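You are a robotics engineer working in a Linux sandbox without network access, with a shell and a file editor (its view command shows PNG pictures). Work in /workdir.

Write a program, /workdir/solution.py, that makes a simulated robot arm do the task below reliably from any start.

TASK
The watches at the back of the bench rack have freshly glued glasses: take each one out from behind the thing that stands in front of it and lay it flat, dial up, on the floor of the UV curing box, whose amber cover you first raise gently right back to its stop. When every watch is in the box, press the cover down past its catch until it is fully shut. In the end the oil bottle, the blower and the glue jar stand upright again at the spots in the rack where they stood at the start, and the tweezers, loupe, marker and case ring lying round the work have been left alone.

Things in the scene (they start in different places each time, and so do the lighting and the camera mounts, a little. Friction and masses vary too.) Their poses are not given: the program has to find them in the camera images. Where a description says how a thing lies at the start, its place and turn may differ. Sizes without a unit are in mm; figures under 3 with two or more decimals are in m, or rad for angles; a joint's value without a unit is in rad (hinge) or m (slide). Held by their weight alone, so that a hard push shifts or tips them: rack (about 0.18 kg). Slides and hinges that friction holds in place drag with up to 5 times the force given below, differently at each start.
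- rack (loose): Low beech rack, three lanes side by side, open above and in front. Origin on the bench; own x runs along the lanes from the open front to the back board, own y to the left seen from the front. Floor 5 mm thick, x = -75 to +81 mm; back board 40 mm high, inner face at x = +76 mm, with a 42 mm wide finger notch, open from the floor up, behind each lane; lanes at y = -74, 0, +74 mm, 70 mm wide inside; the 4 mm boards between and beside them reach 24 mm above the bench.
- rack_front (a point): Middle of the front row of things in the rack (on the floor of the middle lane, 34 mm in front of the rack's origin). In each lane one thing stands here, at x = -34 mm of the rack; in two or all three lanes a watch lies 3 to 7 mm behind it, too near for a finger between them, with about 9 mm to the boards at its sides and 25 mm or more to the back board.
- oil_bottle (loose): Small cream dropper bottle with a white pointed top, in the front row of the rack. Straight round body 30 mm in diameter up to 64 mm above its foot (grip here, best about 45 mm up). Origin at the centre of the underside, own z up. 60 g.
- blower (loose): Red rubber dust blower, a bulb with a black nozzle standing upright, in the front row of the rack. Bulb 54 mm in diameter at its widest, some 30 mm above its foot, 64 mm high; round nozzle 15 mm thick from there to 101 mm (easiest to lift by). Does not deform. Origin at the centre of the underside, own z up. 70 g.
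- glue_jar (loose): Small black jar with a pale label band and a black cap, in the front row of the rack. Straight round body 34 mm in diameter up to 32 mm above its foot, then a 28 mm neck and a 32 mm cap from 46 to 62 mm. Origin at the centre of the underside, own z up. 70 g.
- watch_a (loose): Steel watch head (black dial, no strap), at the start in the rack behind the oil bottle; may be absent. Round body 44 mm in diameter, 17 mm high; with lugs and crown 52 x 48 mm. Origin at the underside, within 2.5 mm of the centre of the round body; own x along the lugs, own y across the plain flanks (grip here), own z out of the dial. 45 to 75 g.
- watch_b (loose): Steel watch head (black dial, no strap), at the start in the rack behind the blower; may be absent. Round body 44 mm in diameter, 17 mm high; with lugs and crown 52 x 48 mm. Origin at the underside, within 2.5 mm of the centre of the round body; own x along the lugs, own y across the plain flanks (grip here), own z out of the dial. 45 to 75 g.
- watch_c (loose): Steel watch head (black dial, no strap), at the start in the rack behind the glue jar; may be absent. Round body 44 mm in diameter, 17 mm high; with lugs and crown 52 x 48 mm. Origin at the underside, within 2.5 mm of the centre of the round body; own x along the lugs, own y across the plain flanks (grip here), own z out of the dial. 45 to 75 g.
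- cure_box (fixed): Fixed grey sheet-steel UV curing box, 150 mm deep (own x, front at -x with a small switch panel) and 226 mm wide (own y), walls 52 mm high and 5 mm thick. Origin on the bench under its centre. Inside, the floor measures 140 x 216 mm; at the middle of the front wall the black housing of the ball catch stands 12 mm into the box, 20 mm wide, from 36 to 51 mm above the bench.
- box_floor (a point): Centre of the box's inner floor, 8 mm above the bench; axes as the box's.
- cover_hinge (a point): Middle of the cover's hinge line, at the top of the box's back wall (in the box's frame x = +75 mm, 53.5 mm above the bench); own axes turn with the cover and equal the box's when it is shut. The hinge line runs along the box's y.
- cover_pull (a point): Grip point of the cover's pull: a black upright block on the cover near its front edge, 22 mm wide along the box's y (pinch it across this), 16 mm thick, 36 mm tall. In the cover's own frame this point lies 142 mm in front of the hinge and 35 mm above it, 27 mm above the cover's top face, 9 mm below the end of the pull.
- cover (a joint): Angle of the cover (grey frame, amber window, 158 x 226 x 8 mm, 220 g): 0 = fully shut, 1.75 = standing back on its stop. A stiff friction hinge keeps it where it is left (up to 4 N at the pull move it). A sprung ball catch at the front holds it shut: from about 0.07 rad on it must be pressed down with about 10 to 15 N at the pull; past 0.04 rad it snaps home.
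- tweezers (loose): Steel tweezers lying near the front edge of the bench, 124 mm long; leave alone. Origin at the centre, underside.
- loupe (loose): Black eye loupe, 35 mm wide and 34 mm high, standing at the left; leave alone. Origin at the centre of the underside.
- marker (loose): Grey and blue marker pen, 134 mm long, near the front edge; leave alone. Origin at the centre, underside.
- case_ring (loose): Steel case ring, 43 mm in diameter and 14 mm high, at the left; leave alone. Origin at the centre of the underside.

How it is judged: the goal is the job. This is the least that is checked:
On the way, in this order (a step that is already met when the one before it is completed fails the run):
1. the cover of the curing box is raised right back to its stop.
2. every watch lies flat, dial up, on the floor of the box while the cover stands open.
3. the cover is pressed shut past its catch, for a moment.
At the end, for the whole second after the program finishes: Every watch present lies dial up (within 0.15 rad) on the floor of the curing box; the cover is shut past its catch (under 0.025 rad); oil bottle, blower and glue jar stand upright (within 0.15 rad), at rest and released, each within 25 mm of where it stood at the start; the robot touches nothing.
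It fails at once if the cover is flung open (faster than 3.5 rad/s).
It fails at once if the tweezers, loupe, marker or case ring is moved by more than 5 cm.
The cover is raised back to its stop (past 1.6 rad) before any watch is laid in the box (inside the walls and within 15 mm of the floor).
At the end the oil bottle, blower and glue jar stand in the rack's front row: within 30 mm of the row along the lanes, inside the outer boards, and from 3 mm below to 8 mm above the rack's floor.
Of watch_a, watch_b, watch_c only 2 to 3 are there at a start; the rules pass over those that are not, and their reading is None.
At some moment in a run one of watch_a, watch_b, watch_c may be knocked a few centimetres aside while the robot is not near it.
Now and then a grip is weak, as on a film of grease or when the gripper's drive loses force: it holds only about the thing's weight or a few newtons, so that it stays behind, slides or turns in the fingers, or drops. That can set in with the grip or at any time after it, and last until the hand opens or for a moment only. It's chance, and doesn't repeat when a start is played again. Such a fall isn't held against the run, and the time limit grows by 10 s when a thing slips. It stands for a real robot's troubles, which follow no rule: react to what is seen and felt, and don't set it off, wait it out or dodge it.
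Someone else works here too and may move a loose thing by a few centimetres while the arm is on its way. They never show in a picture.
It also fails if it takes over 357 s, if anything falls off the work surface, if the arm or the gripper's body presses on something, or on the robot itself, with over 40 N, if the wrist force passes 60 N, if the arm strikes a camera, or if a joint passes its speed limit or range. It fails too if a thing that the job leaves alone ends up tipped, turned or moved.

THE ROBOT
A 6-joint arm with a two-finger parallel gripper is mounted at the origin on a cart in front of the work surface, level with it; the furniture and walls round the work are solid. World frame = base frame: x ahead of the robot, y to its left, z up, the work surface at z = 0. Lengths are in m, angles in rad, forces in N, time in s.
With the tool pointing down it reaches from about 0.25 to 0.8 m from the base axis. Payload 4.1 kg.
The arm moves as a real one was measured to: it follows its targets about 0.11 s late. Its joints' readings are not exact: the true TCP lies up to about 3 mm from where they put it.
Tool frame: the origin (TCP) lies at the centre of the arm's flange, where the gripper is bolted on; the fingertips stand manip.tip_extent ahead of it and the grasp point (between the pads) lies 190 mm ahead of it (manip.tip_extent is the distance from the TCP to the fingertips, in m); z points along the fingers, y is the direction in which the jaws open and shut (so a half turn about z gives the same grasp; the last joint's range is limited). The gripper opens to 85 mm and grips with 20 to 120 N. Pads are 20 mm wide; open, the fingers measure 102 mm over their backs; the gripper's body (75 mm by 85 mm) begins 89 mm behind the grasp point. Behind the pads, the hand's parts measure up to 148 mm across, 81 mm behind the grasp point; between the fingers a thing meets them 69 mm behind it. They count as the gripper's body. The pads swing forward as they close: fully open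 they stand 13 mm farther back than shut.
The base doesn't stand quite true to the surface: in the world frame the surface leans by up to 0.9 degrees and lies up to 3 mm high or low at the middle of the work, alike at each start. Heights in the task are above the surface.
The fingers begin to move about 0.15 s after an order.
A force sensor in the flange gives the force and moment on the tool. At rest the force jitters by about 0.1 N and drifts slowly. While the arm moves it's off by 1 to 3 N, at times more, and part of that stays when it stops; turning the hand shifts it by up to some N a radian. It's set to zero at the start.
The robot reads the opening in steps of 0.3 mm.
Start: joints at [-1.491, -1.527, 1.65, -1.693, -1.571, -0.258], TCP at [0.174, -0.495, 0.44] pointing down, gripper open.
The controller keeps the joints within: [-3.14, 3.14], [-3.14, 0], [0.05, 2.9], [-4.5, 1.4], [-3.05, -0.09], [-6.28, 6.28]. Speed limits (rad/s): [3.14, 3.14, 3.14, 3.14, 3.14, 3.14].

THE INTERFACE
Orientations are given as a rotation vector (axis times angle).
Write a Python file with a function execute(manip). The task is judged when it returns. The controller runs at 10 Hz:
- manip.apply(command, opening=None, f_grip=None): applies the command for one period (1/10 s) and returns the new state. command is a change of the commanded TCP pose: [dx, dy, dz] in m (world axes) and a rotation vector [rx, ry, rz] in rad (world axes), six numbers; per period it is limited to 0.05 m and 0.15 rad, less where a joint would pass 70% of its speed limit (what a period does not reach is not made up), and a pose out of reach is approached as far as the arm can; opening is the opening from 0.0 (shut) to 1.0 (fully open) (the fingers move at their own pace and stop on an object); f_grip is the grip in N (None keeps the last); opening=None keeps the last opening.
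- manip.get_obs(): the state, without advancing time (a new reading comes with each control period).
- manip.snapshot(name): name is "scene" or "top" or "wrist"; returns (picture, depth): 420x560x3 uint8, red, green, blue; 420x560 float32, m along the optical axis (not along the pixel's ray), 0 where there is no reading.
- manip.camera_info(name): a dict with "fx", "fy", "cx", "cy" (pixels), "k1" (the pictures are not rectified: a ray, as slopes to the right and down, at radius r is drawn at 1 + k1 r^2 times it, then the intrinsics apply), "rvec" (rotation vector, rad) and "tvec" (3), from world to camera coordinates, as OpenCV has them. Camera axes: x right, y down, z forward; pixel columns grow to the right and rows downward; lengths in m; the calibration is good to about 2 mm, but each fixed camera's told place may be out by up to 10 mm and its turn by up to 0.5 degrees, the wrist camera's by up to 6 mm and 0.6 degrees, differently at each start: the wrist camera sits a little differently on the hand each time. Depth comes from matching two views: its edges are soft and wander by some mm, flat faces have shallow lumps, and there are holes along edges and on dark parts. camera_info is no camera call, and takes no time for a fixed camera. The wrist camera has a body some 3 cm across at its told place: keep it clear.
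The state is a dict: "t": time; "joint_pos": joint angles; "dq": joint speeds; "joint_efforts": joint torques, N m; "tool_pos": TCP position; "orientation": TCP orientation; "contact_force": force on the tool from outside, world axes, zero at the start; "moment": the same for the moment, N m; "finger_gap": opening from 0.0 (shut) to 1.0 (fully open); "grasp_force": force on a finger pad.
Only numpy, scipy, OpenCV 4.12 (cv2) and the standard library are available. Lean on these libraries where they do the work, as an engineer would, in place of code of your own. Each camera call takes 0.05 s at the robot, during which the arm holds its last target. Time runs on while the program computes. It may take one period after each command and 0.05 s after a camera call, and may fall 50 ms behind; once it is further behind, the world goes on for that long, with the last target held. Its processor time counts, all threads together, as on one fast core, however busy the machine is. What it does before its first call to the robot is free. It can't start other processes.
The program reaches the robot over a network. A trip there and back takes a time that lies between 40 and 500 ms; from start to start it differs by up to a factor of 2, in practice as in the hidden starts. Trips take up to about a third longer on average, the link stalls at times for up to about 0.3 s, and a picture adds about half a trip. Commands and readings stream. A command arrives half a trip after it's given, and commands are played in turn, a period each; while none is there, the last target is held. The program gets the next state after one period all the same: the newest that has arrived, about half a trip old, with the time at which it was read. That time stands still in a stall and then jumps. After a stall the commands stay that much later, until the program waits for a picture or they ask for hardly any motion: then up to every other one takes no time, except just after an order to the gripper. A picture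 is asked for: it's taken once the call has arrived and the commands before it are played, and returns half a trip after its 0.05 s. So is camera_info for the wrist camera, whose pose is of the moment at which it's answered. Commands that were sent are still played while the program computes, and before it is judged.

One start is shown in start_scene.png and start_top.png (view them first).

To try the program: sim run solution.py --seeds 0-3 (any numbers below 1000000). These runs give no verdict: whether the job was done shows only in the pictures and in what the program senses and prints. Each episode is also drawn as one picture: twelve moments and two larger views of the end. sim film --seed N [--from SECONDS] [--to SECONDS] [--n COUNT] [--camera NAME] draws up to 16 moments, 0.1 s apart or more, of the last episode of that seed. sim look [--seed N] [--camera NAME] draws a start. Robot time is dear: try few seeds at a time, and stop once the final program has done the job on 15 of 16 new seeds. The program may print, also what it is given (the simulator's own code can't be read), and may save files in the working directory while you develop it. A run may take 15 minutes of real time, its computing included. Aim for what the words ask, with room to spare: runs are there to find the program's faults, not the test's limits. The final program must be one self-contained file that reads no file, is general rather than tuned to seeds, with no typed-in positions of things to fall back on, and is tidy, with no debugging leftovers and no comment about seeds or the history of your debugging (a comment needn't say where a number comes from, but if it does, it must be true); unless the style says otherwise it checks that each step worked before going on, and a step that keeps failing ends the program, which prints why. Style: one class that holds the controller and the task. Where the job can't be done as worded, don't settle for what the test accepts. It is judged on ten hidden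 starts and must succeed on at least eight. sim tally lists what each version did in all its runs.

View /workdir/start_scene.png

View /workdir/start_top.png

```bash
cd /workdir; ls -la; sim --help; sim run --help; sim look --help; sim film --help; nproc; python3 -c "import numpy,scipy,cv2;print(numpy.__version__,scipy.__version__,cv2.__version__)"; python3 -c "import matplotlib"
```

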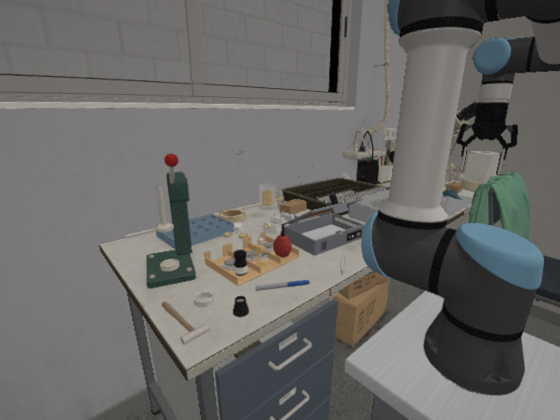

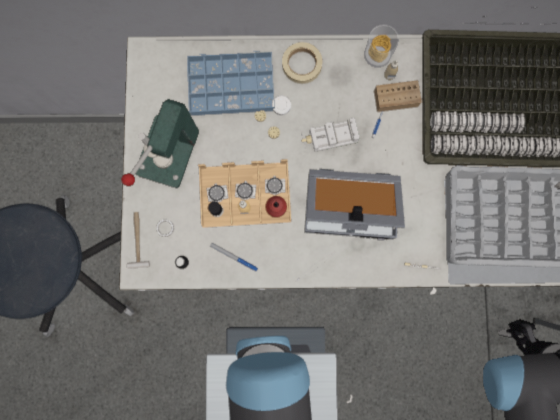

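```text
total 604
drwxr-xr-x  3 agent agent   4096 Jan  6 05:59 .
drwxr-xr-x 23 root  root    4096 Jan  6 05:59 ..
drwxr-xr-x  2 agent agent   4096 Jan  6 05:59 pics
-rw-r--r--  1 agent agent 320523 Jan  1  1970 start_scene.png
-rw-r--r--  1 agent agent 280218 Jan  1  1970 start_top.png
usage: sim [-h] {run,look,film,tally} ...

positional arguments:
  {run,look,film,tally}

options:
  -h, --help            show this help message and exit
usage: sim run [-h] [--seeds SEEDS] [--film] program

positional arguments:
  program

options:
  -h, --help     show this help message and exit
  --seeds SEEDS
  --film
usage: sim look [-h] [--seed SEED] [--camera CAMERA]

options:
  -h, --help       show this help message and exit
  --seed SEED
  --camera CAMERA
usage: sim film [-h] [--seed SEED] [--from START] [--to STOP] [--n N]
                [--camera CAMERA]

options:
  -h, --help       show this help message and exit
  --seed SEED
  --from START
  --to STOP
  --n N
  --camera CAMERA
4
2.3.5 1.16.1 4.12.0
Traceback (most recent call last):
  File "<string>", line 1, in <module>
    import matplotlib
ModuleNotFoundError: No module named 'matplotlib'
```

```bash
cd /workdir; mkdir -p dev data; cat > dev/probe.py <<'E'
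import numpy as np, pickle, os, time
def execute(manip):
    o=manip.get_obs(); print(o); print('tip',manip.tip_extent, [a for a in dir(manip) if not a.startswith('_')])
    d={}
    for n in ['scene','top','wrist']:
        im,de=manip.snapshot(n); ci=manip.camera_info(n); print(n,ci, manip.get_obs()['t'])
        d[n]=(im,de,ci)
    d['obs']=o
    k=len([f for f in os.listdir('/workdir/data') if f.startswith('p')])
    pickle.dump(d,open('/workdir/data/p%d.pkl'%k,'wb'))
E
time sim run dev/probe.py --seeds 0; ls data pics; sim tally
```

```text
seed 0: ran (2.13 s)
  peaks (forces smoothed over 0.04 s; joint_speed as a share of its limit): {'wrist_N': 0.02, 'joint_speed': 0.0}
  printed:
    {'t': 0.0, 'joint_pos': array([-1.491096, -1.527096,  1.649604, -1.6932  , -1.5708  , -0.258108]), 'dq': array([ 0.00084004, -0.00071255, -0.00179882, -0.00094435, -0.00132371,
            0.00014686]), 'joint_efforts': array([-1.73113931e-01, -2.48797662e+01, -2.29647412e+01, -2.52521494e+00,
           -1.31041558e-02,  3.22555368e-03]), 'tool_pos': array([ 0.1739888 , -0.49533847,  0.43965471]), 'orientation': array([-2.56319523e+00,  1.81635527e+00,  1.09518583e-04]), 'contact_force': array([0., 0., 0.]), 'moment': array([-6.58274861e-05, -9.26213760e-04,  5.60276336e-04]), 'grasp_force': 0.0, 'finger_gap': 1.001030444964871}
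    tip 0.2085 ['Unreachable', 'apply', 'camera_info', 'get_obs', 'snapshot', 'tip_extent']
    scene {'fx': 296.7122945189116, 'fy': 296.7122945189116, 'cx': 283.8419144638496, 'cy': 212.81163556308564, 'k1': -0.02997755665646458, 'rvec': array([ 0.86147208, -2.07664811,  1.42615496]), 'tvec': array([0.29788712, 0.23607106, 0.51261249])} 0.1667
    top {'fx': 562.2866995126691, 'fy': 562.2866995126691, 'cx': 285.7027000344141, 'cy': 211.15589127752563, 'k1': -0.0010869539860753545, 'rvec': array([ 2.14430184, -2.14510787,  0.15413331]), 'tvec': array([-0.01546228,  0.52771934,  1.36448179])} 0.3917
    wrist {'fx': 408.7696948482048, 'fy': 408.7696948482048, 'cx': 280.87407992495264, 'cy': 203.51819109232986, 'k1': -0.07390492109582647, 'rvec': array([-0.51556811,  3.02045072,  0.42755076]), 'tvec': array([-0.01091874,  0.46837665,  0.57091208])} 0.7667
1 run
data:
p0.pkl

pics:
version 1, dev/probe.py: 1 runs, on seeds 0; peak wrist force 0 N, highest fall 0 mm, largest shift of a thing to be left alone 0 mm
The program as it stands hasn't run.

real	0m38.174s
user	0m0.052s
sys	0m0.012s
```

```bash
cd /workdir; cat > dev/v0.py <<'E'
import pickle,numpy as np,cv2
from scipy.spatial.transform import Rotation as R
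np.set_printoptions(precision=4,suppress=True)
d=pickle.load(open('data/p0.pkl','rb'))
o=d['obs'];Rt=R.from_rotvec(o['orientation']).as_matrix();print(Rt)
for n in ['scene','top','wrist']:
    im,de,ci=d[n];Rc=R.from_rotvec(ci['rvec']).as_matrix();p=-Rc.T@ci['tvec'];print(n,p,'\n',Rc.T)
    if n=='wrist': print(Rt.T@(p-o['tool_pos']),'\n',Rt.T@Rc.T)
im,de,ci=d['top']
a=cv2.resize(im[100:300,130:450,::-1],None,fx=3,fy=3,interpolation=cv2.INTER_CUBIC)
v,u=np.mgrid[:420,:560];Rc=R.from_rotvec(ci['rvec']).as_matrix()
P=(np.dstack([(u-ci['cx'])/ci['fx']*de,(v-ci['cy'])/ci['fy']*de,de])-ci['tvec'])@Rc
z=cv2.applyColorMap(np.clip((P[...,2]+.02)/.16*255,0,255).astype(np.uint8),cv2.COLORMAP_TURBO);z[de==0]=0
b=cv2.resize(z[100:300,130:450],None,fx=3,fy=3,interpolation=0)
cv2.imwrite('pics/a.png',np.vstack([a,b]))
cv2.imwrite('pics/b.png',d['wrist'][0][...,::-1])
print(P[190,245],P[205,355],P[280,300],P[60,160])
E
python3 dev/v0.py; for s in 1 2 3; do sim look --seed $s --camera top; done
```

View /workdir/pics/a.png

View /workdir/pics/b.png

```text
[[ 0.3314 -0.9435 -0.    ]
 [-0.9435 -0.3314  0.0001]
 [-0.0001 -0.     -1.    ]]
scene [-0.0924  0.4816  0.4083] 
 [[-0.6898 -0.2294  0.6867]
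 [-0.7233  0.2609 -0.6394]
 [-0.0325 -0.9377 -0.3458]]
top [ 0.324  -0.0188  1.4266] 
 [[-0.0002 -0.9894  0.1452]
 [-1.      0.0005  0.0022]
 [-0.0023 -0.1452 -0.9894]]
wrist [ 0.1918 -0.5775  0.4184] 
 [[-0.9434 -0.3186 -0.0927]
 [-0.3318  0.9063  0.2617]
 [ 0.0006  0.2776 -0.9607]]
[0.0835 0.0104 0.0212] 
 [[ 0.0004 -0.9607 -0.2775]
 [ 1.      0.0002  0.0007]
 [-0.0006 -0.2775  0.9607]]
[0.5875 0.0889 0.0059] [ 0.5331 -0.181   0.1023] [ 0.3581 -0.0516 -0.0003] [0.941  0.3197 0.0016]
picture: /workdir/pics/look_1.png
picture: /workdir/pics/look_2.png
picture: /workdir/pics/look_3.png
```

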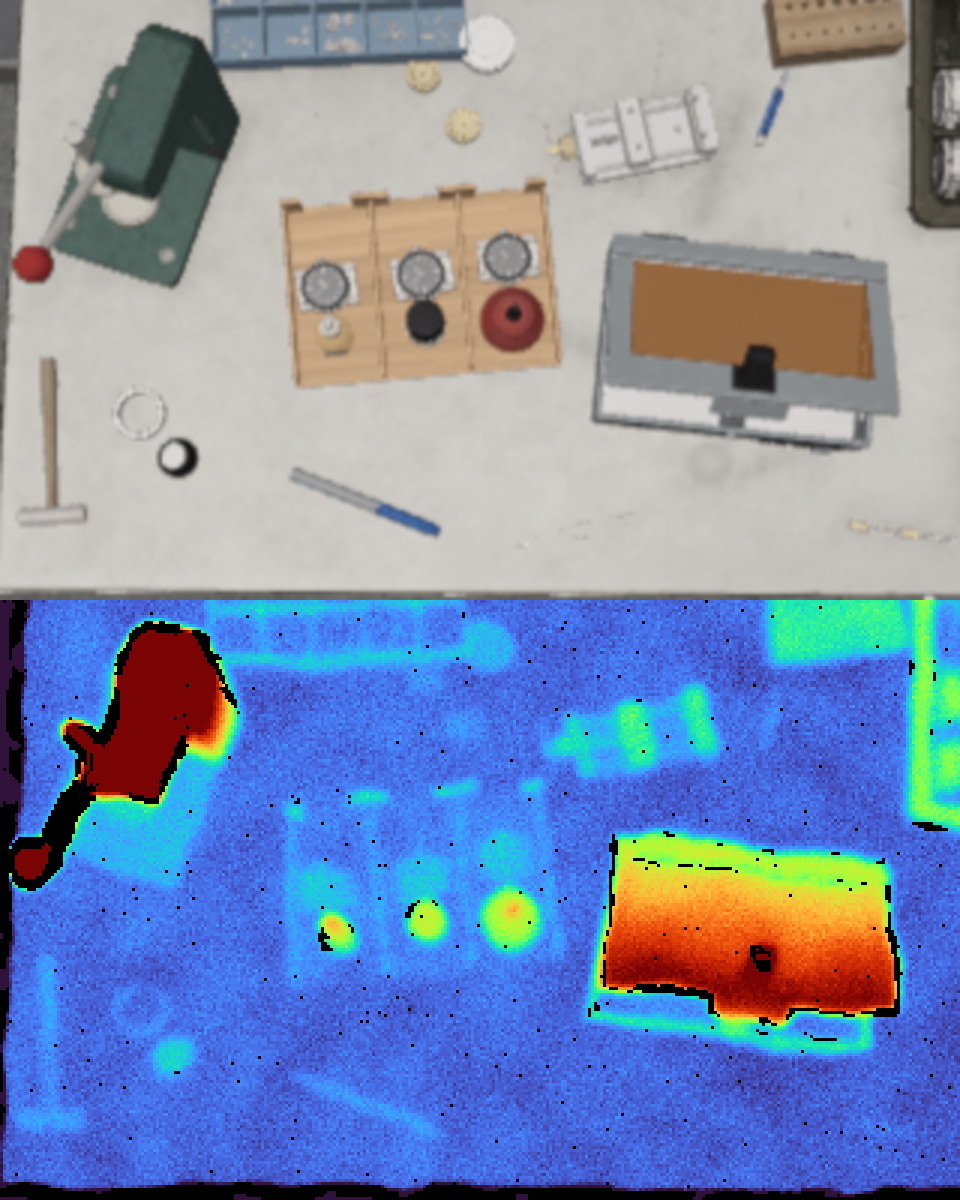

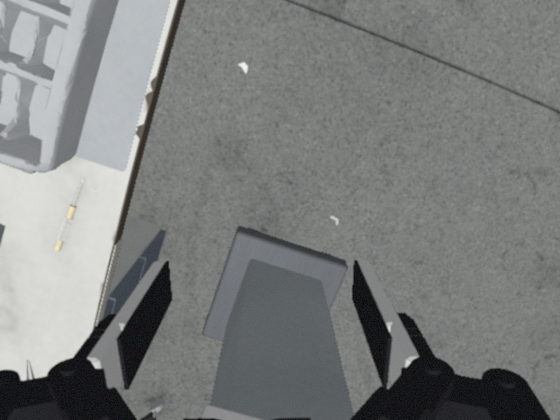

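```bash
cd /workdir; for s in 4 5 6 7 8 9; do sim look --seed $s --camera top >/dev/null; done; python3 -c "
import cv2,numpy as np
L=[cv2.imread('pics/look_%d.png'%i) for i in range(1,10)];print(L[0].shape)
L=[cv2.resize(l,(560,420))[90:300,110:450] for l in L]
L=[cv2.resize(l,None,fx=1.6,fy=1.6,interpolation=cv2.INTER_CUBIC) for l in L]
cv2.imwrite('pics/a.png',np.vstack([np.hstack(L[i:i+3]) for i in (0,3,6)]))"; sim tally
```

View /workdir/pics/a.png

```text
(420, 560, 3)
version 1, dev/probe.py: 1 runs, on seeds 0; peak wrist force 0 N, highest fall 0 mm, largest shift of a thing to be left alone 0 mm
The program as it stands hasn't run.
```

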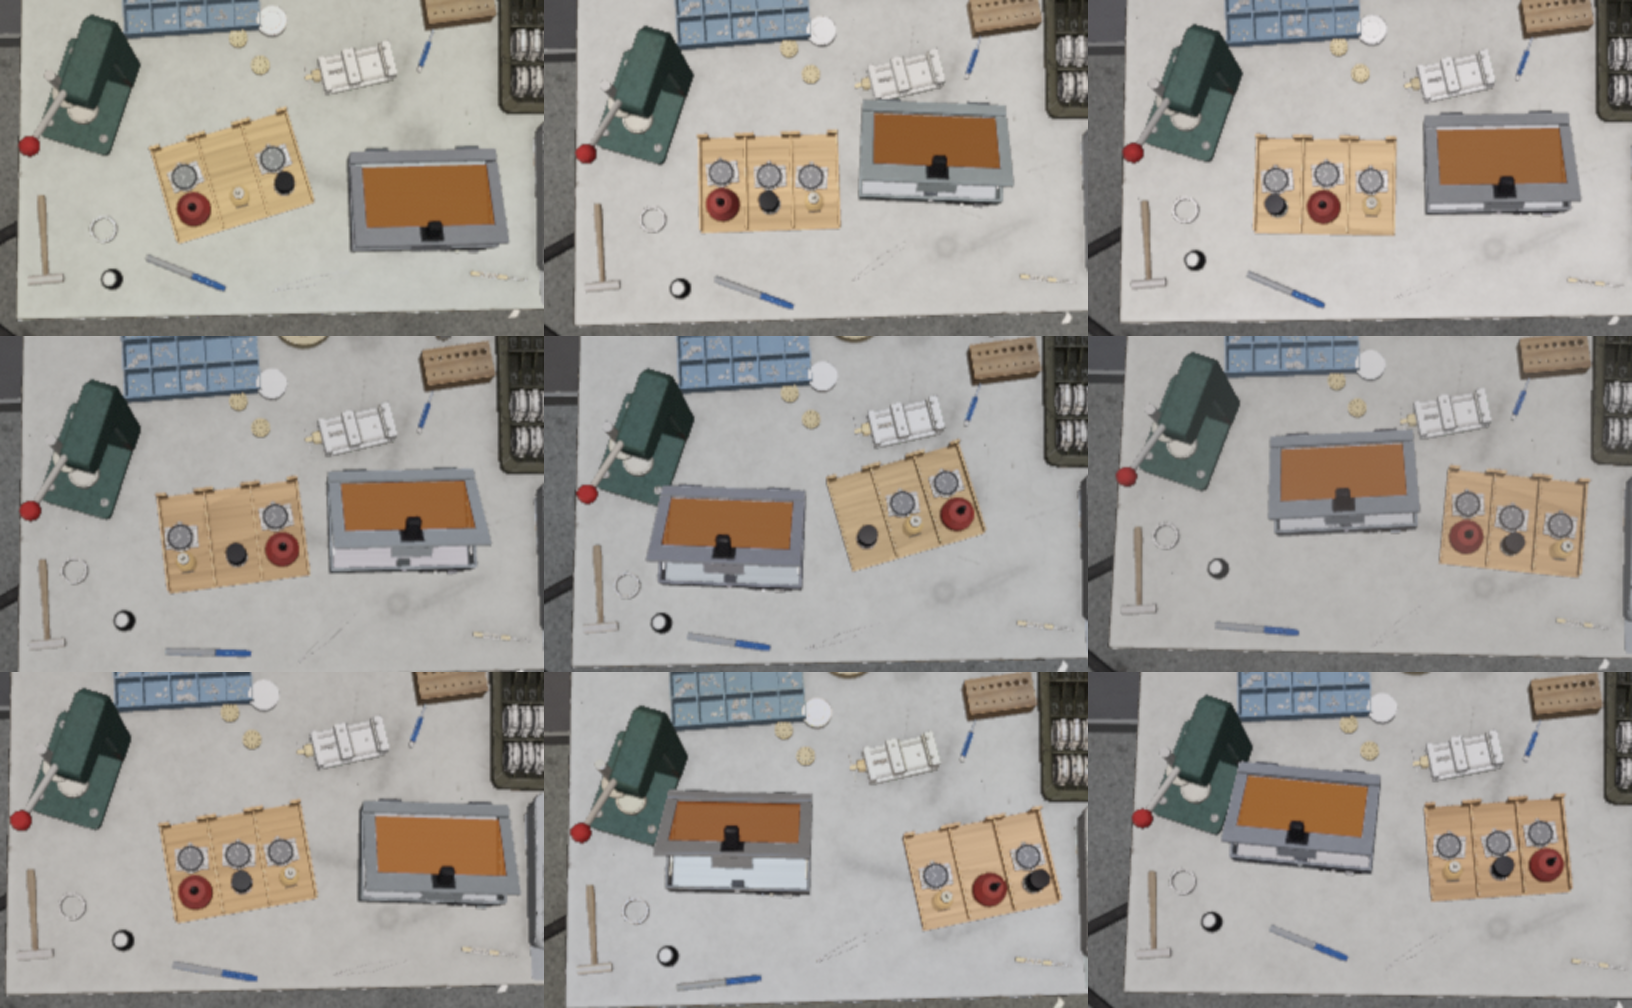

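```bash
cd /workdir; cat > dev/probe.py <<'E'
import numpy as np, pickle, os, cv2
from scipy.spatial.transform import Rotation as R
def cloud(de,ci):
    v,u=np.mgrid[:420,:560];Rc=R.from_rotvec(ci['rvec']).as_matrix()
    return (np.dstack([(u-ci['cx'])/ci['fx']*de,(v-ci['cy'])/ci['fy']*de,de])-ci['tvec'])@Rc
def down(yaw,tilt=0): return R.from_euler('z',yaw)*R.from_euler('y',tilt)*R.from_euler('x',np.pi)
def execute(manip):
    o=manip.get_obs(); st={'p':o['tool_pos'].copy(),'R':R.from_rotvec(o['orientation'])}
    d={}
    def snap(k,n='wrist'):
        im,de=manip.snapshot(n); ci=manip.camera_info(n); d[k]=(im,de,ci,manip.get_obs())
    def move(p,Rr):
        p=np.array(p);dp=p-st['p'];dr=(Rr*st['R'].inv()).as_rotvec()
        n=int(max(np.linalg.norm(dp)/.025,np.linalg.norm(dr)/.09,4))+1
        s=np.diff((1-np.cos(np.linspace(0,np.pi,n+1)))/2)
        for k in s: manip.apply(np.r_[dp*k,dr*k])
        st['p']=p;st['R']=Rr
        L=[]
        for i in range(8):
            o=manip.apply(np.zeros(6));L.append(round(np.linalg.norm(o['tool_pos']-p)*1e3,2))
        print(o['t'],L,o['joint_pos'].round(2),o['contact_force'].round(1))
    snap('top','top');snap('scene','scene')
    im,de,ci,_=d['top'];P=cloud(de,ci);h=cv2.cvtColor(im,cv2.COLOR_RGB2HSV)
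    m=(h[...,0]>5)&(h[...,0]<25)&(h[...,1]>60)&(de>0)&(P[...,0]>.35)&(P[...,0]<.75)&(abs(P[...,1])<.4)
    def big(m):
        n,l,s,c=cv2.connectedComponentsWithStats(m.astype(np.uint8));k=1+s[1:,4].argmax();return P[l==k].mean(0)
    box=big(m&(P[...,2]>.045));rack=big(m&(P[...,2]<.03));print(box,rack)
    move([.45,-.2,.46],down(-.8))
    move([box[0]-.05,box[1],.45],down(0));snap('box')
    move([rack[0],rack[1],.45],down(0));snap('rackhi')
    move([rack[0],rack[1],.36],down(np.pi/2));snap('r1')
    move([rack[0],rack[1],.36],down(0));snap('r2')
    move([rack[0],rack[1],.36],down(-np.pi/2));snap('r3')
    for i in range(12): o=manip.apply(np.zeros(6),0.,20);print(round(o['finger_gap'],2),end=' ')
    snap('shut')
    k=len([f for f in os.listdir('/workdir/data') if f.startswith('p')])
    pickle.dump(d,open('/workdir/data/p%d.pkl'%k,'wb'))
E
time sim run dev/probe.py --seeds 1; time sim run dev/probe.py --seeds 8;  sim run dev/probe.py --seeds 6; ls data pics
```

```text
seed 1: ran (19.24 s)
  peaks (forces smoothed over 0.04 s; joint_speed as a share of its limit): {'wrist_N': 1.35, 'joint_speed': 0.49}
  printed:
    [ 0.47481582 -0.2464553   0.07896019] [0.52603743 0.04824365 0.00658325]
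    2.8917 [np.float64(7.61), np.float64(2.01), np.float64(0.25), np.float64(0.02), np.float64(0.01), np.float64(0.01), np.float64(0.01), np.float64(0.01)] [-0.69 -1.61  1.68 -1.64 -1.57  0.11] [ 0.7  1.3 -0. ]
    4.6 [np.float64(3.82), np.float64(0.92), np.float64(0.11), np.float64(0.0), np.float64(0.0), np.float64(0.0), np.float64(0.0), np.float64(0.0)] [-0.8  -1.61  1.71 -1.67 -1.57 -0.8 ] [ 1.6  4.6 -0.5]
    7.0583 [np.float64(10.94), np.float64(2.63), np.float64(0.32), np.float64(0.03), np.float64(0.01), np.float64(0.0), np.float64(0.01), np.float64(0.01)] [-0.17 -1.52  1.62 -1.67 -1.57 -0.17] [ 1.5  4.1 -0.1]
    10.0333 [np.float64(1.48), np.float64(0.32), np.float64(0.05), np.float64(0.01), np.float64(0.0), np.float64(0.0), np.float64(0.0), np.float64(0.0)] [-0.17 -1.48  1.8  -1.9  -1.57 -1.74] [-2.9  6.4  0.4]
    12.9917 [np.float64(0.01), np.float64(0.01), np.float64(0.0), np.float64(0.01), np.float64(0.01), np.float64(0.0), np.float64(0.01), np.float64(0.0)] [-0.17 -1.48  1.8  -1.9  -1.57 -0.17] [1.3 4.3 0.9]
    15.95 [np.float64(0.0), np.float64(0.0), np.float64(0.0), np.float64(0.0), np.float64(0.0), np.float64(0.0), np.float64(0.0), np.float64(0.0)] [-0.17 -1.48  1.8  -1.9  -1.57  1.41] [-0.9 -0.5  0.2]
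    1.0 1.0 0.97 0.81 0.62 0.45 0.27 0.09 0.0 0.0 0.0 0.0 
seed 1 drawn, picture: /workdir/pics/film_2_1.png
1 run
seed 8: ran (20.82 s, 0.09 s of it while the program computed)
  peaks (forces smoothed over 0.04 s; joint_speed as a share of its limit): {'wrist_N': 1.22, 'joint_speed': 0.43}
  printed:
    [0.58075103 0.08992129 0.11173486] [ 0.52084464 -0.2862503   0.00899138]
    3.0833 [np.float64(38.48), np.float64(4.25), np.float64(3.21), np.float64(1.17), np.float64(0.19), np.float64(0.01), np.float64(0.0), np.float64(0.01)] [-0.69 -1.61  1.68 -1.64 -1.57  0.11] [ 1.6 -0.9  0.2]
    5.175 [np.float64(23.43), np.float64(9.59), np.float64(2.17), np.float64(0.21), np.float64(0.02), np.float64(0.01), np.float64(0.01), np.float64(0.01)] [-0.08 -1.5   1.59 -1.66 -1.57 -0.08] [4.7 0.3 0.1]
    8.0667 [np.float64(12.5), np.float64(2.75), np.float64(0.39), np.float64(0.06), np.float64(0.01), np.float64(0.01), np.float64(0.01), np.float64(0.0)] [-0.73 -1.36  1.44 -1.64 -1.57 -0.73] [5.3 1.1 0.2]
    11.0167 [np.float64(1.96), np.float64(0.57), np.float64(0.05), np.float64(0.0), np.float64(0.0), np.float64(0.0), np.float64(0.0), np.float64(0.0)] [-0.73 -1.32  1.62 -1.87 -1.57 -2.3 ] [5.8 6.3 0.6]
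    14.3 [np.float64(0.0), np.float64(0.0), np.float64(0.0), np.float64(0.01), np.float64(0.0), np.float64(0.0), np.float64(0.0), np.float64(0.0)] [-0.73 -1.32  1.62 -1.87 -1.57 -0.73] [4.5 0.8 0.6]
    17.325 [np.float64(0.0), np.float64(0.0), np.float64(0.0), np.float64(0.01), np.float64(0.01), np.float64(0.0), np.float64(0.01), np.float64(0.0)] [-0.73 -1.32  1.62 -1.87 -1.57  0.84] [-0.9  1.2  0.3]
    1.0 1.0 0.99 0.86 0.65 0.48 0.32 0.12 0.0 0.0 0.0 0.0 
seed 8 drawn, picture: /workdir/pics/film_3_8.png
1 run
seed 6: ran (20.91 s, 0.07 s of it while the program computed)
  peaks (forces smoothed over 0.04 s; joint_speed as a share of its limit): {'wrist_N': 2.06, 'joint_speed': 0.43}
  printed:
    [0.58272124 0.0059655  0.09243357] [ 0.52666517 -0.27465923  0.00842232]
    3.0917 [np.float64(52.0), np.float64(30.12), np.float64(16.31), np.float64(4.0), np.float64(0.75), np.float64(0.09), np.float64(0.01), np.float64(0.01)] [-0.69 -1.61  1.68 -1.64 -1.57  0.11] [-1.6 -0.4 -0.3]
    4.8 [np.float64(41.55), np.float64(11.86), np.float64(2.82), np.float64(0.38), np.float64(0.02), np.float64(0.01), np.float64(0.0), np.float64(0.0)] [-0.24 -1.51  1.61 -1.67 -1.57 -0.24] [-3.5 -1.5 -0. ]
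    7.4417 [np.float64(23.72), np.float64(9.35), np.float64(1.62), np.float64(0.19), np.float64(0.04), np.float64(0.0), np.float64(0.01), np.float64(0.01)] [-0.71 -1.36  1.44 -1.64 -1.57 -0.71] [-3.8 -0.6  0.4]
    10.6333 [np.float64(3.98), np.float64(1.47), np.float64(0.43), np.float64(0.06), np.float64(0.0), np.float64(0.0), np.float64(0.0), np.float64(0.0)] [-0.71 -1.32  1.62 -1.87 -1.57 -2.28] [-3.6 -5.   0.6]
    13.85 [np.float64(0.01), np.float64(0.0), np.float64(0.01), np.float64(0.01), np.float64(0.0), np.float64(0.0), np.float64(0.0), np.float64(0.0)] [-0.71 -1.32  1.62 -1.87 -1.57 -0.71] [-3.8 -0.8  0.1]
    17.0 [np.float64(0.0), np.float64(0.0), np.float64(0.0), np.float64(0.0), np.float64(0.0), np.float64(0.0), np.float64(0.01), np.float64(0.0)] [-0.71 -1.32  1.62 -1.87 -1.57  0.86] [ 1.  -0.8  0.4]
    1.0 1.0 1.0 0.92 0.76 0.6 0.41 0.23 0.05 0.0 0.0 0.0 
seed 6 drawn, picture: /workdir/pics/film_4_6.png
1 run
data:
p0.pkl
p1.pkl
p2.pkl
p3.pkl

pics:
a.png
b.png
film_2_1.png
film_3_8.png
film_4_6.png
look_1.png
look_2.png
look_3.png
look_4.png
look_5.png
look_6.png
look_7.png
look_8.png
look_9.png

real	1m4.611s
user	0m0.031s
sys	0m0.023s

real	1m1.032s
user	0m0.037s
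sys	0m0.004s
```

```bash
cd /workdir; cat > dev/v1.py <<'E'
import pickle,numpy as np,cv2,sys
from scipy.spatial.transform import Rotation as R
def cloud(de,ci):
    v,u=np.mgrid[:420,:560];Rc=R.from_rotvec(ci['rvec']).as_matrix()
    x=(u-ci['cx'])/ci['fx'];y=(v-ci['cy'])/ci['fy'];r2=x*x+y*y;s=1.
    for i in range(5): s=1/(1+ci['k1']*r2*s*s)
    return (np.dstack([x*s*de,y*s*de,de])-ci['tvec'])@Rc
if __name__=='__main__':
  d=pickle.load(open(sys.argv[1],'rb'));cols=[]
  for k in sys.argv[2:]:
    im,de,ci,o=d[k];P=cloud(de,ci)
    z=cv2.applyColorMap(np.clip((P[...,2]+.02)/.16*255,0,255).astype(np.uint8),cv2.COLORMAP_TURBO);z[de==0]=0
    cols.append(np.vstack([im[...,::-1],z]))
  cv2.imwrite('pics/v_%s.png'%sys.argv[1][-6:-4],np.hstack(cols))
E
python3 dev/v1.py data/p1.pkl box r1 r2;python3 dev/v1.py data/p2.pkl box r3 top;python3 dev/v1.py data/p3.pkl box r1 shut
```

View /workdir/pics/v_p1.png

View /workdir/pics/v_p2.png

View /workdir/pics/v_p3.png

View /workdir/pics/film_3_8.png

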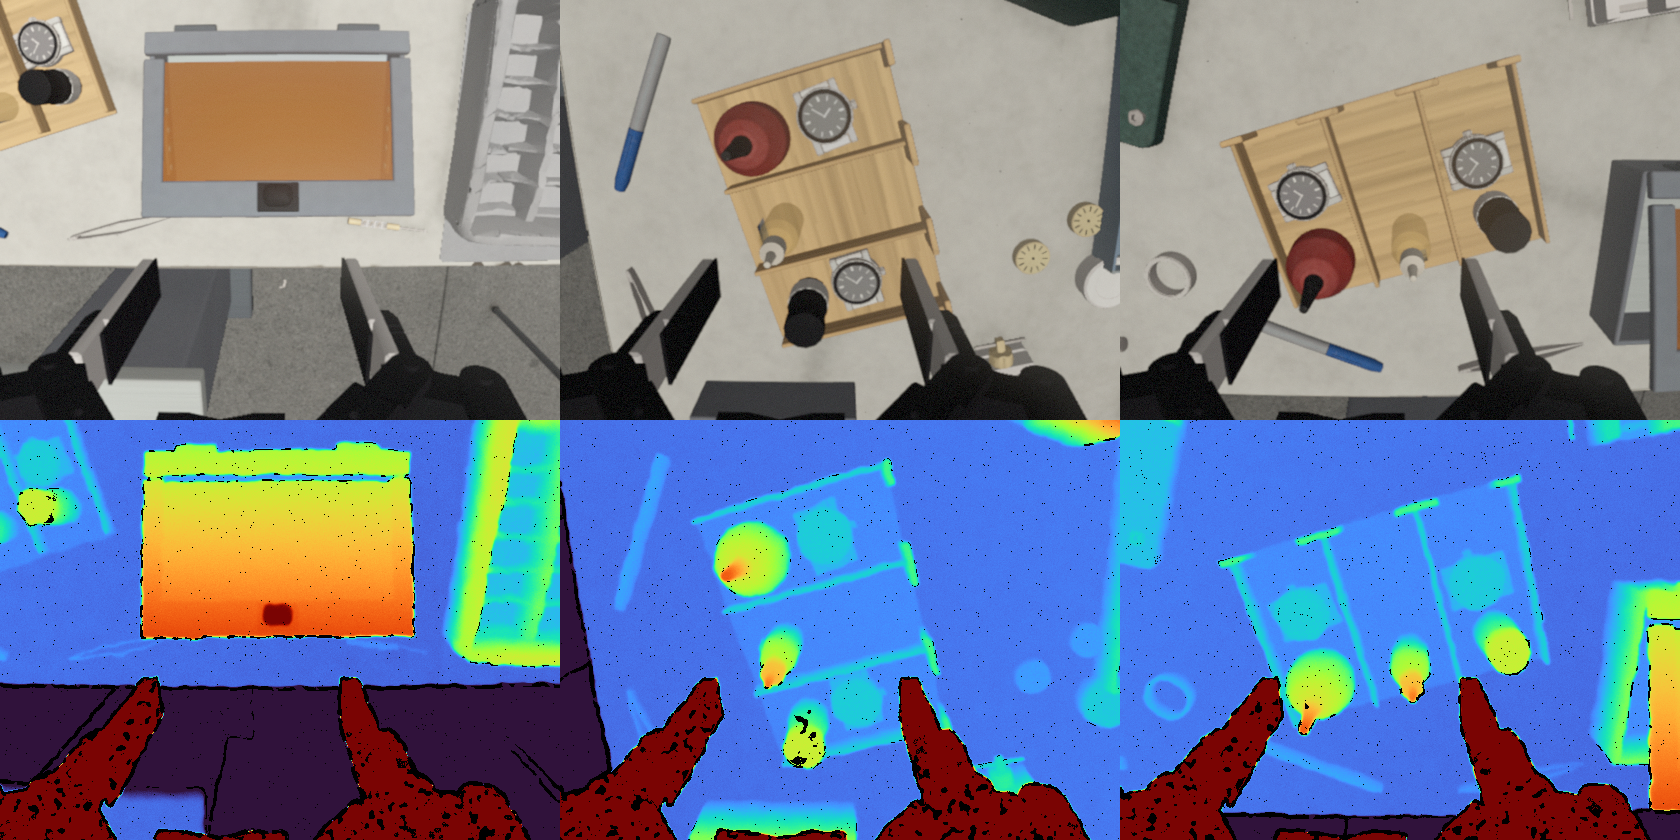

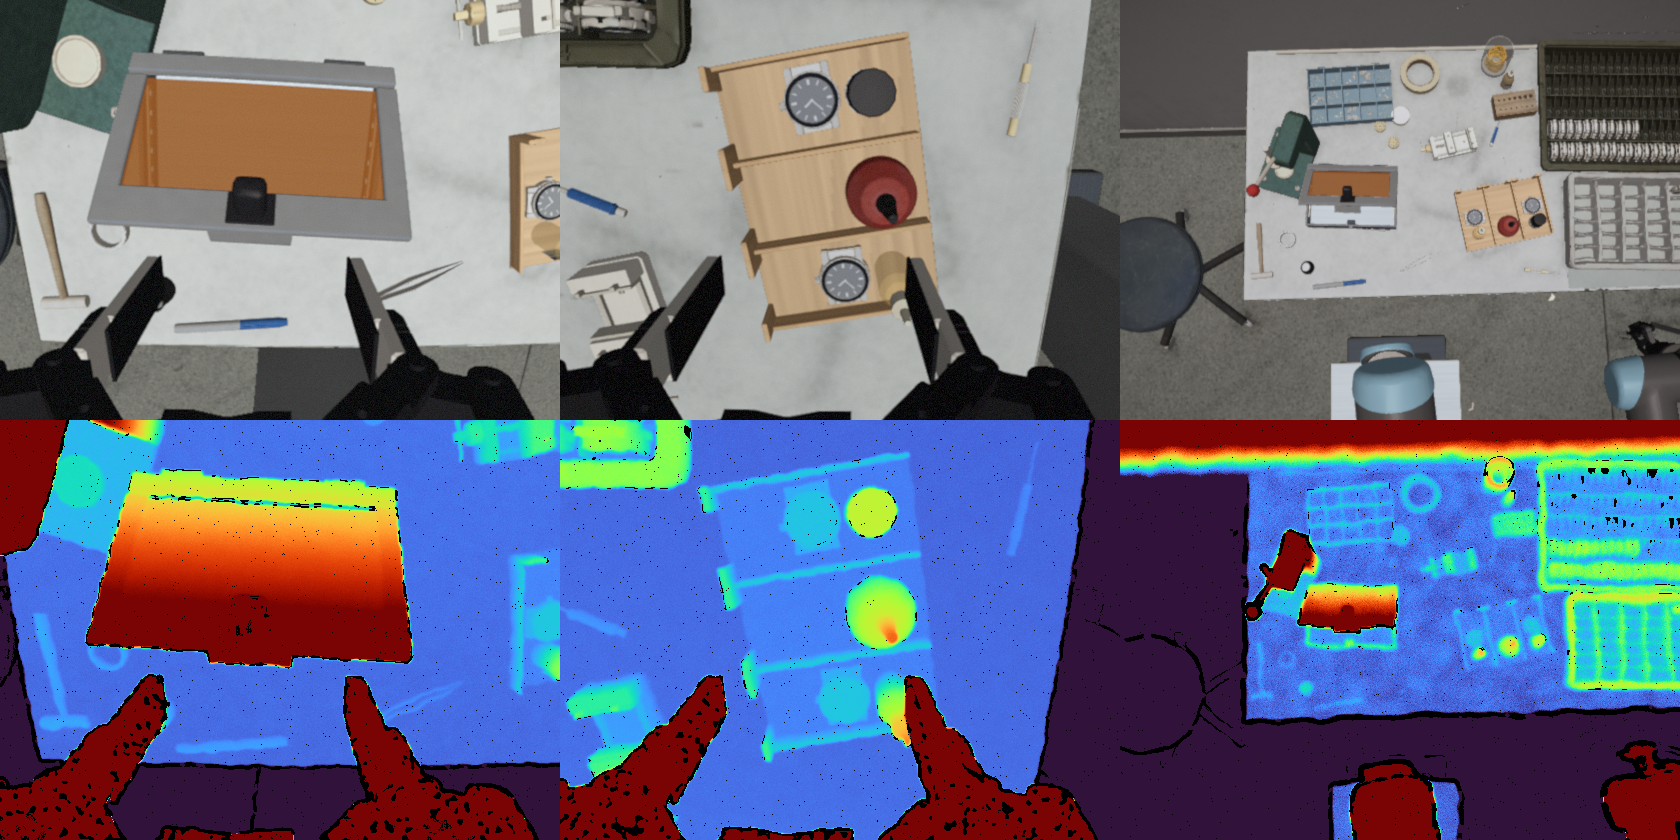

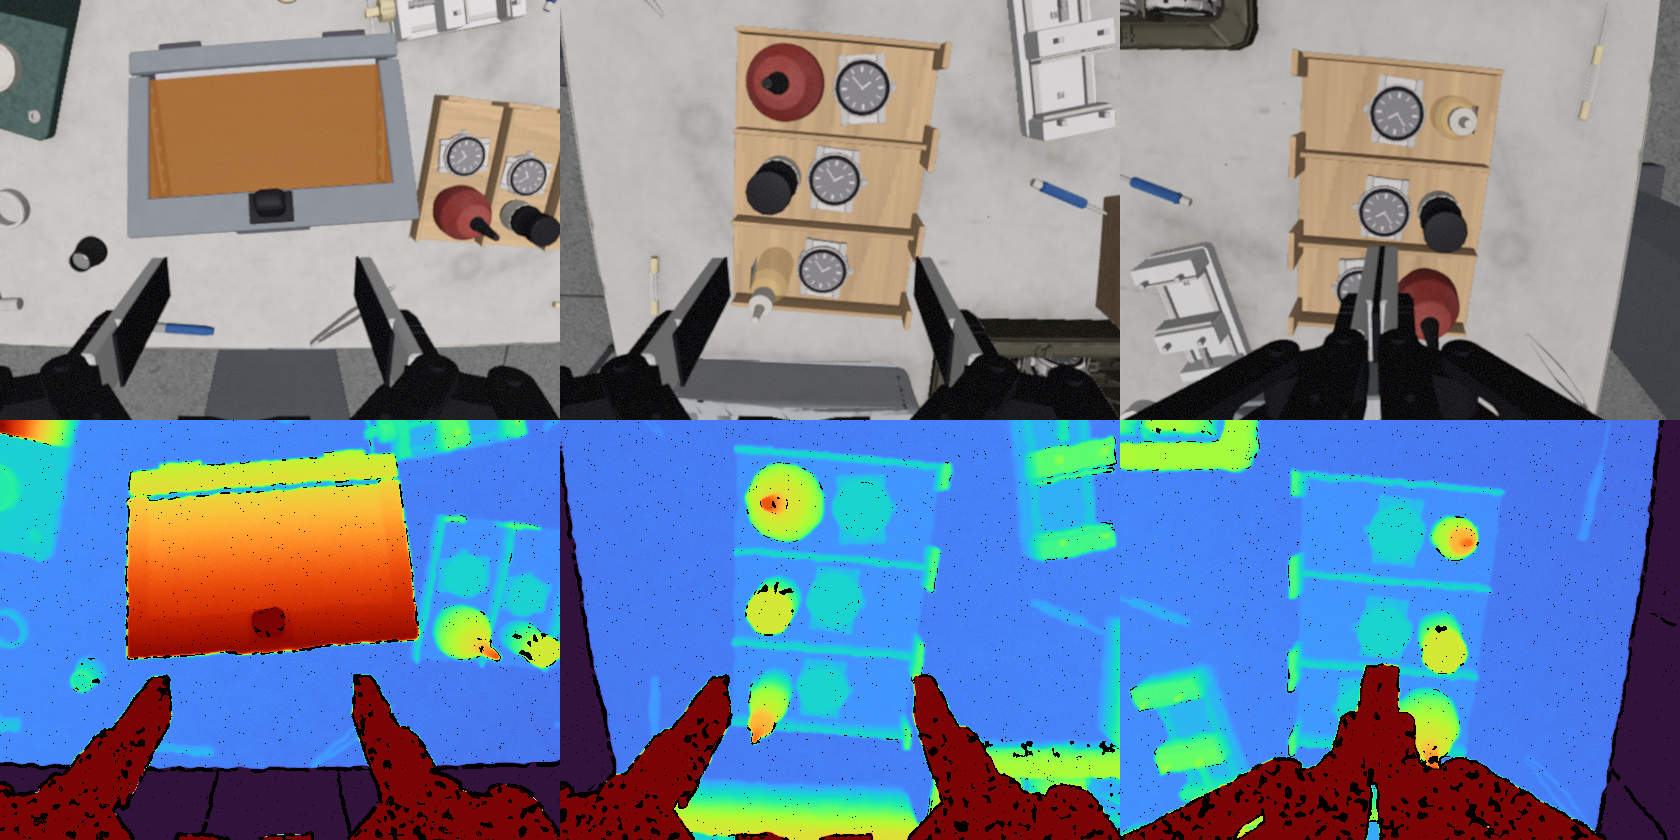

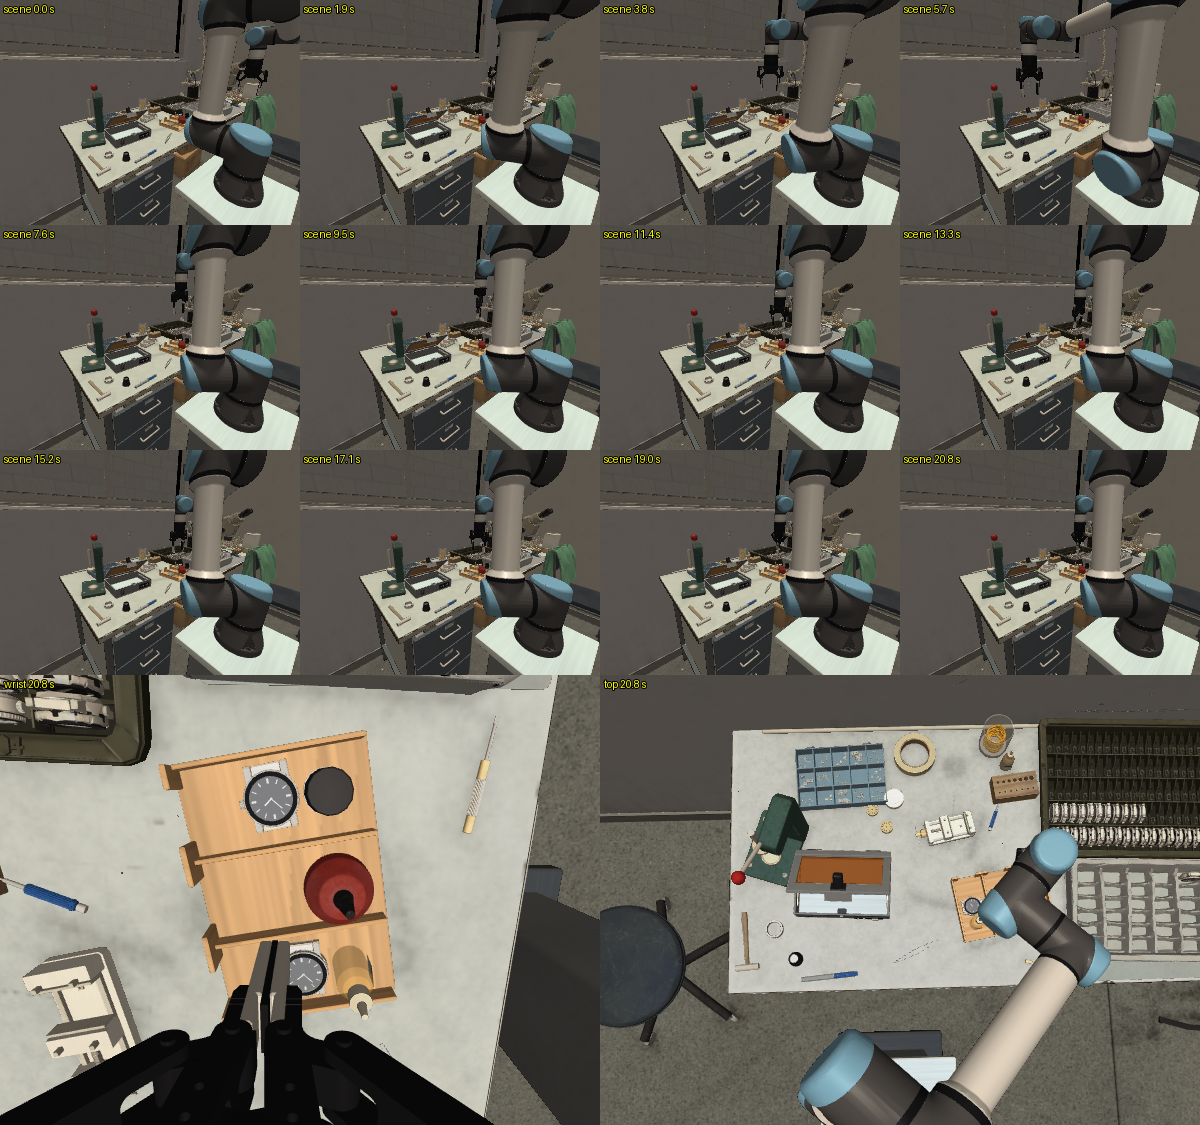

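```bash
cd /workdir; cat > dev/cal.py <<'E'
import pickle,numpy as np,cv2,time
from scipy.spatial.transform import Rotation as R
from scipy.optimize import least_squares
np.set_printoptions(precision=4,suppress=True,linewidth=150)
def camcloud(de,ci):
    v,u=np.mgrid[:420,:560]
    x=(u-ci['cx'])/ci['fx'];y=(v-ci['cy'])/ci['fy'];r2=x*x+y*y;s=1.
    for i in range(5): s=1/(1+ci['k1']*r2*s*s)
    return np.dstack([x*s*de,y*s*de,de])
def plane(P):
    m=abs(P[:,2]-np.median(P[abs(P[:,2])<.02,2]))<.006
    for t in (.003,.002,.0015,.001):
        c=np.linalg.lstsq(np.c_[P[m,0]-.55,P[m,1],np.ones(m.sum())],P[m,2],rcond=None)[0]
        r=P[:,2]-(P[:,0]-.55)*c[0]-P[:,1]*c[1]-c[2];m=abs(r)<t
    return c,m
for f in (1,2,3):
    d=pickle.load(open('data/p%d.pkl'%f,'rb'));V={}
    for k in ['box','rackhi','r1','r2','r3','shut']:
        im,de,ci,o=d[k];Rt=R.from_rotvec(o['orientation']).as_matrix();Rc=R.from_rotvec(ci['rvec']).as_matrix();p=-Rc.T@ci['tvec']
        Rm=Rt.T@Rc.T;pm=Rt.T@(p-o['tool_pos'])
        C=camcloud(de,ci);T=C@Rm.T+pm
        W=T@Rt.T+o['tool_pos'];c,m=plane(W[de>0])
        print(k,pm,R.from_matrix(Rm).as_rotvec(),c)
        t=time.process_time();kp,ds=cv2.SIFT_create(600,contrastThreshold=.02).detectAndCompute(cv2.cvtColor(im,cv2.COLOR_RGB2GRAY),((de>.24)*255).astype(np.uint8))
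        uv=np.array([q.pt for q in kp],np.float32)
        ds_=cv2.medianBlur(de,5);Tm=camcloud(ds_,ci)@Rm.T+pm
        pts=cv2.remap(Tm.astype(np.float32),uv[:,:1].copy(),uv[:,1:].copy(),1)[:,0]
        V[k]=(pts,ds,Rt,o['tool_pos'],T,T[de>0][m][::200],de)
    print('sift t',time.process_time()-t)
    for keys in (['r1','r2','r3'],['r1','r3']):
      pairs=[]
      for i,a in enumerate(keys):
        for b in keys[i+1:]:
            M=cv2.BFMatcher(crossCheck=True).match(V[a][1],V[b][1]);A=V[a][0][[m.queryIdx for m in M]];B=V[b][0][[m.trainIdx for m in M]]
            e=(A@V[a][2].T+V[a][3])-(B@V[b][2].T+V[b][3]);g=np.linalg.norm(e,axis=1)<.025
            pairs.append((a,b,A[g],B[g]))
      def W(x,k,P): return (R.from_rotvec([x[2],x[3],0]).apply(P)+[x[0],x[1],0])@V[k][2].T+V[k][3]
      def res(x):
        r=[(W(x,a,A)-W(x,b,B)).ravel() for a,b,A,B in pairs]
        for k in keys:
            w=W(x,k,V[k][5]);r.append(w[:,2]-(w[:,0]-.55)*x[4]-w[:,1]*x[5]-x[6])
        return np.concatenate(r)
      s=least_squares(res,np.zeros(7),loss='cauchy',f_scale=.001);x=s.x
      print(keys,[len(p[2]) for p in pairs],x,np.median(abs(res(x))), 'shift at .19',R.from_rotvec([x[2],x[3],0]).apply([0,0,.19])+[x[0],x[1],-.19])
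    for k in ('r3','shut'):
        T=R.from_rotvec([x[2],x[3],0]).apply(V[k][4][V[k][6]>0])+[x[0],x[1],0];T=T[(T[:,2]<.22)]
        for z in (.1,.11,.12,.13,.14,.15,.16,.17,.18,.19,.2):
            q=T[abs(T[:,2]-z)<.003]
            if len(q)>20 and f==1: print(k,z,len(q),np.percentile(q[:,0],[2,50,98]),np.percentile(q[:,1],[1,99]))
        print(k,'tip',np.percentile(T[T[:,2]>.17,2],[90,99,99.8]))
E
python3 dev/cal.py
```

```text
box [0.0835 0.0104 0.0212] [-0.2213 -0.2202  1.5592] [0.004  0.0048 0.0025]
rackhi [0.0835 0.0104 0.0212] [-0.2213 -0.2202  1.5592] [0.0046 0.0073 0.0023]
r1 [0.0835 0.0104 0.0212] [-0.2213 -0.2202  1.5592] [0.006  0.0023 0.0025]
r2 [0.0835 0.0104 0.0212] [-0.2213 -0.2202  1.5592] [0.0047 0.0073 0.0021]
r3 [0.0835 0.0104 0.0212] [-0.2213 -0.2202  1.5592] [0.0098 0.0084 0.0022]
shut [0.0835 0.0104 0.0212] [-0.2213 -0.2202  1.5592] [0.0097 0.0083 0.0021]
sift t 0.4331943849999993
['r1', 'r2', 'r3'] [43, 30, 66] [ 0.002   0.0036 -0.002   0.0031  0.008   0.0053  0.0023] 0.0004407864206444162 shift at .19 [ 0.0026  0.004  -0.    ]
['r1', 'r3'] [30] [ 0.002   0.0036 -0.0021  0.0032  0.008   0.0054  0.0022] 0.00041752238705783373 shift at .19 [ 0.0026  0.004  -0.    ]
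r3 0.1 2405 [0.0073 0.0123 0.0175] [-0.0465  0.0721]
r3 0.11 3834 [-0.0005  0.011   0.0135] [-0.0629  0.0724]
r3 0.12 638 [-0.0085  0.0096  0.0129] [-0.0675  0.0798]
r3 0.13 1170 [-0.0072  0.0068  0.0105] [-0.063   0.0725]
r3 0.14 1212 [-0.0117  0.007   0.0104] [-0.0598  0.0588]
r3 0.15 861 [-0.0161  0.0067  0.0105] [-0.0647  0.0565]
r3 0.16 711 [-0.0263  0.0047  0.0104] [-0.0615  0.0602]
r3 0.17 542 [-0.0162  0.0057  0.0106] [-0.0664  0.0521]
r3 0.18 471 [-0.0347  0.0049  0.0106] [-0.069   0.0557]
r3 0.19 299 [-0.0353  0.0045  0.0102] [-0.07    0.0633]
r3 0.2 66 [-0.059  -0.0028  0.0076] [-0.1024  0.0699]
r3 tip [0.1955 0.2152 0.218 ]
shut 0.1 4164 [0.0072 0.0123 0.0177] [-0.0517  0.05  ]
shut 0.11 2568 [0.0019 0.0118 0.0166] [-0.0461  0.0453]
shut 0.12 4192 [-0.0084  0.0105  0.0135] [-0.0383  0.0354]
shut 0.13 1076 [-0.0172  0.0112  0.0138] [-0.0489  0.0391]
shut 0.14 509 [-0.0266  0.0085  0.0105] [-0.0558  0.0458]
shut 0.15 851 [-0.021   0.0071  0.0104] [-0.0427  0.017 ]
shut 0.16 562 [-0.0288  0.009   0.0105] [-0.0332  0.0218]
shut 0.17 276 [-0.0213  0.0098  0.0105] [-0.0293  0.0258]
shut 0.18 200 [-0.0241  0.0099  0.0107] [-0.0233  0.0071]
shut 0.19 209 [-0.0513  0.0098  0.0106] [-0.0708  0.0112]
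shut 0.2 156 [-0.0064  0.0102  0.0107] [-0.0117  0.0066]
shut tip [0.2038 0.2167 0.2195]
box [0.0835 0.0104 0.0212] [-0.2213 -0.2202  1.5592] [ 0.0056 -0.0001  0.0015]
rackhi [0.0835 0.0104 0.0212] [-0.2213 -0.2202  1.5592] [ 0.0059 -0.0028 -0.0005]
r1 [0.0835 0.0104 0.0212] [-0.2212 -0.2202  1.5592] [0.014  0.0009 0.0009]
r2 [0.0835 0.0104 0.0212] [-0.2213 -0.2202  1.5592] [ 0.006  -0.0026 -0.0003]
r3 [0.0835 0.0104 0.0212] [-0.2213 -0.2202  1.5592] [0.0024 0.0055 0.0018]
shut [0.0835 0.0104 0.0212] [-0.2213 -0.2202  1.5592] [0.0024 0.0054 0.0018]
sift t 0.18513832300000033
['r1', 'r2', 'r3'] [35, 29, 30] [0.0015 0.0031 0.0058 0.0023 0.0081 0.0033 0.0014] 0.00042134122243903463 shift at .19 [ 0.002  0.002 -0.   ]
['r1', 'r3'] [29] [0.0016 0.0032 0.0057 0.0023 0.0081 0.0033 0.0014] 0.0004119642596864745 shift at .19 [ 0.002   0.0021 -0.    ]
r3 tip [0.1947 0.2149 0.2183]
shut tip [0.2033 0.2162 0.2183]
box [0.0835 0.0104 0.0212] [-0.2213 -0.2202  1.5592] [0.0044 0.0079 0.0063]
rackhi [0.0835 0.0104 0.0212] [-0.2213 -0.2202  1.5592] [0.0048 0.0062 0.0072]
r1 [0.0835 0.0104 0.0212] [-0.2213 -0.2202  1.5592] [ 0.0055 -0.0001  0.0052]
r2 [0.0835 0.0104 0.0212] [-0.2213 -0.2202  1.5592] [0.0046 0.0062 0.0069]
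r3 [0.0835 0.0104 0.0212] [-0.2213 -0.2202  1.5592] [0.011  0.007  0.0073]
shut [0.0835 0.0104 0.0212] [-0.2213 -0.2202  1.5592] [0.011  0.007  0.0073]
sift t 0.34985668600000075
['r1', 'r2', 'r3'] [27, 17, 37] [-0.0003 -0.0023 -0.0029  0.0036  0.0085  0.0033  0.0062] 0.0004076370175015087 shift at .19 [ 0.0004 -0.0017 -0.    ]
['r1', 'r3'] [17] [-0.0001 -0.0023 -0.003   0.0037  0.0084  0.0035  0.0063] 0.00040858632378032445 shift at .19 [ 0.0006 -0.0017 -0.    ]
r3 tip [0.1957 0.2159 0.219 ]
shut tip [0.2003 0.2174 0.2193]
```

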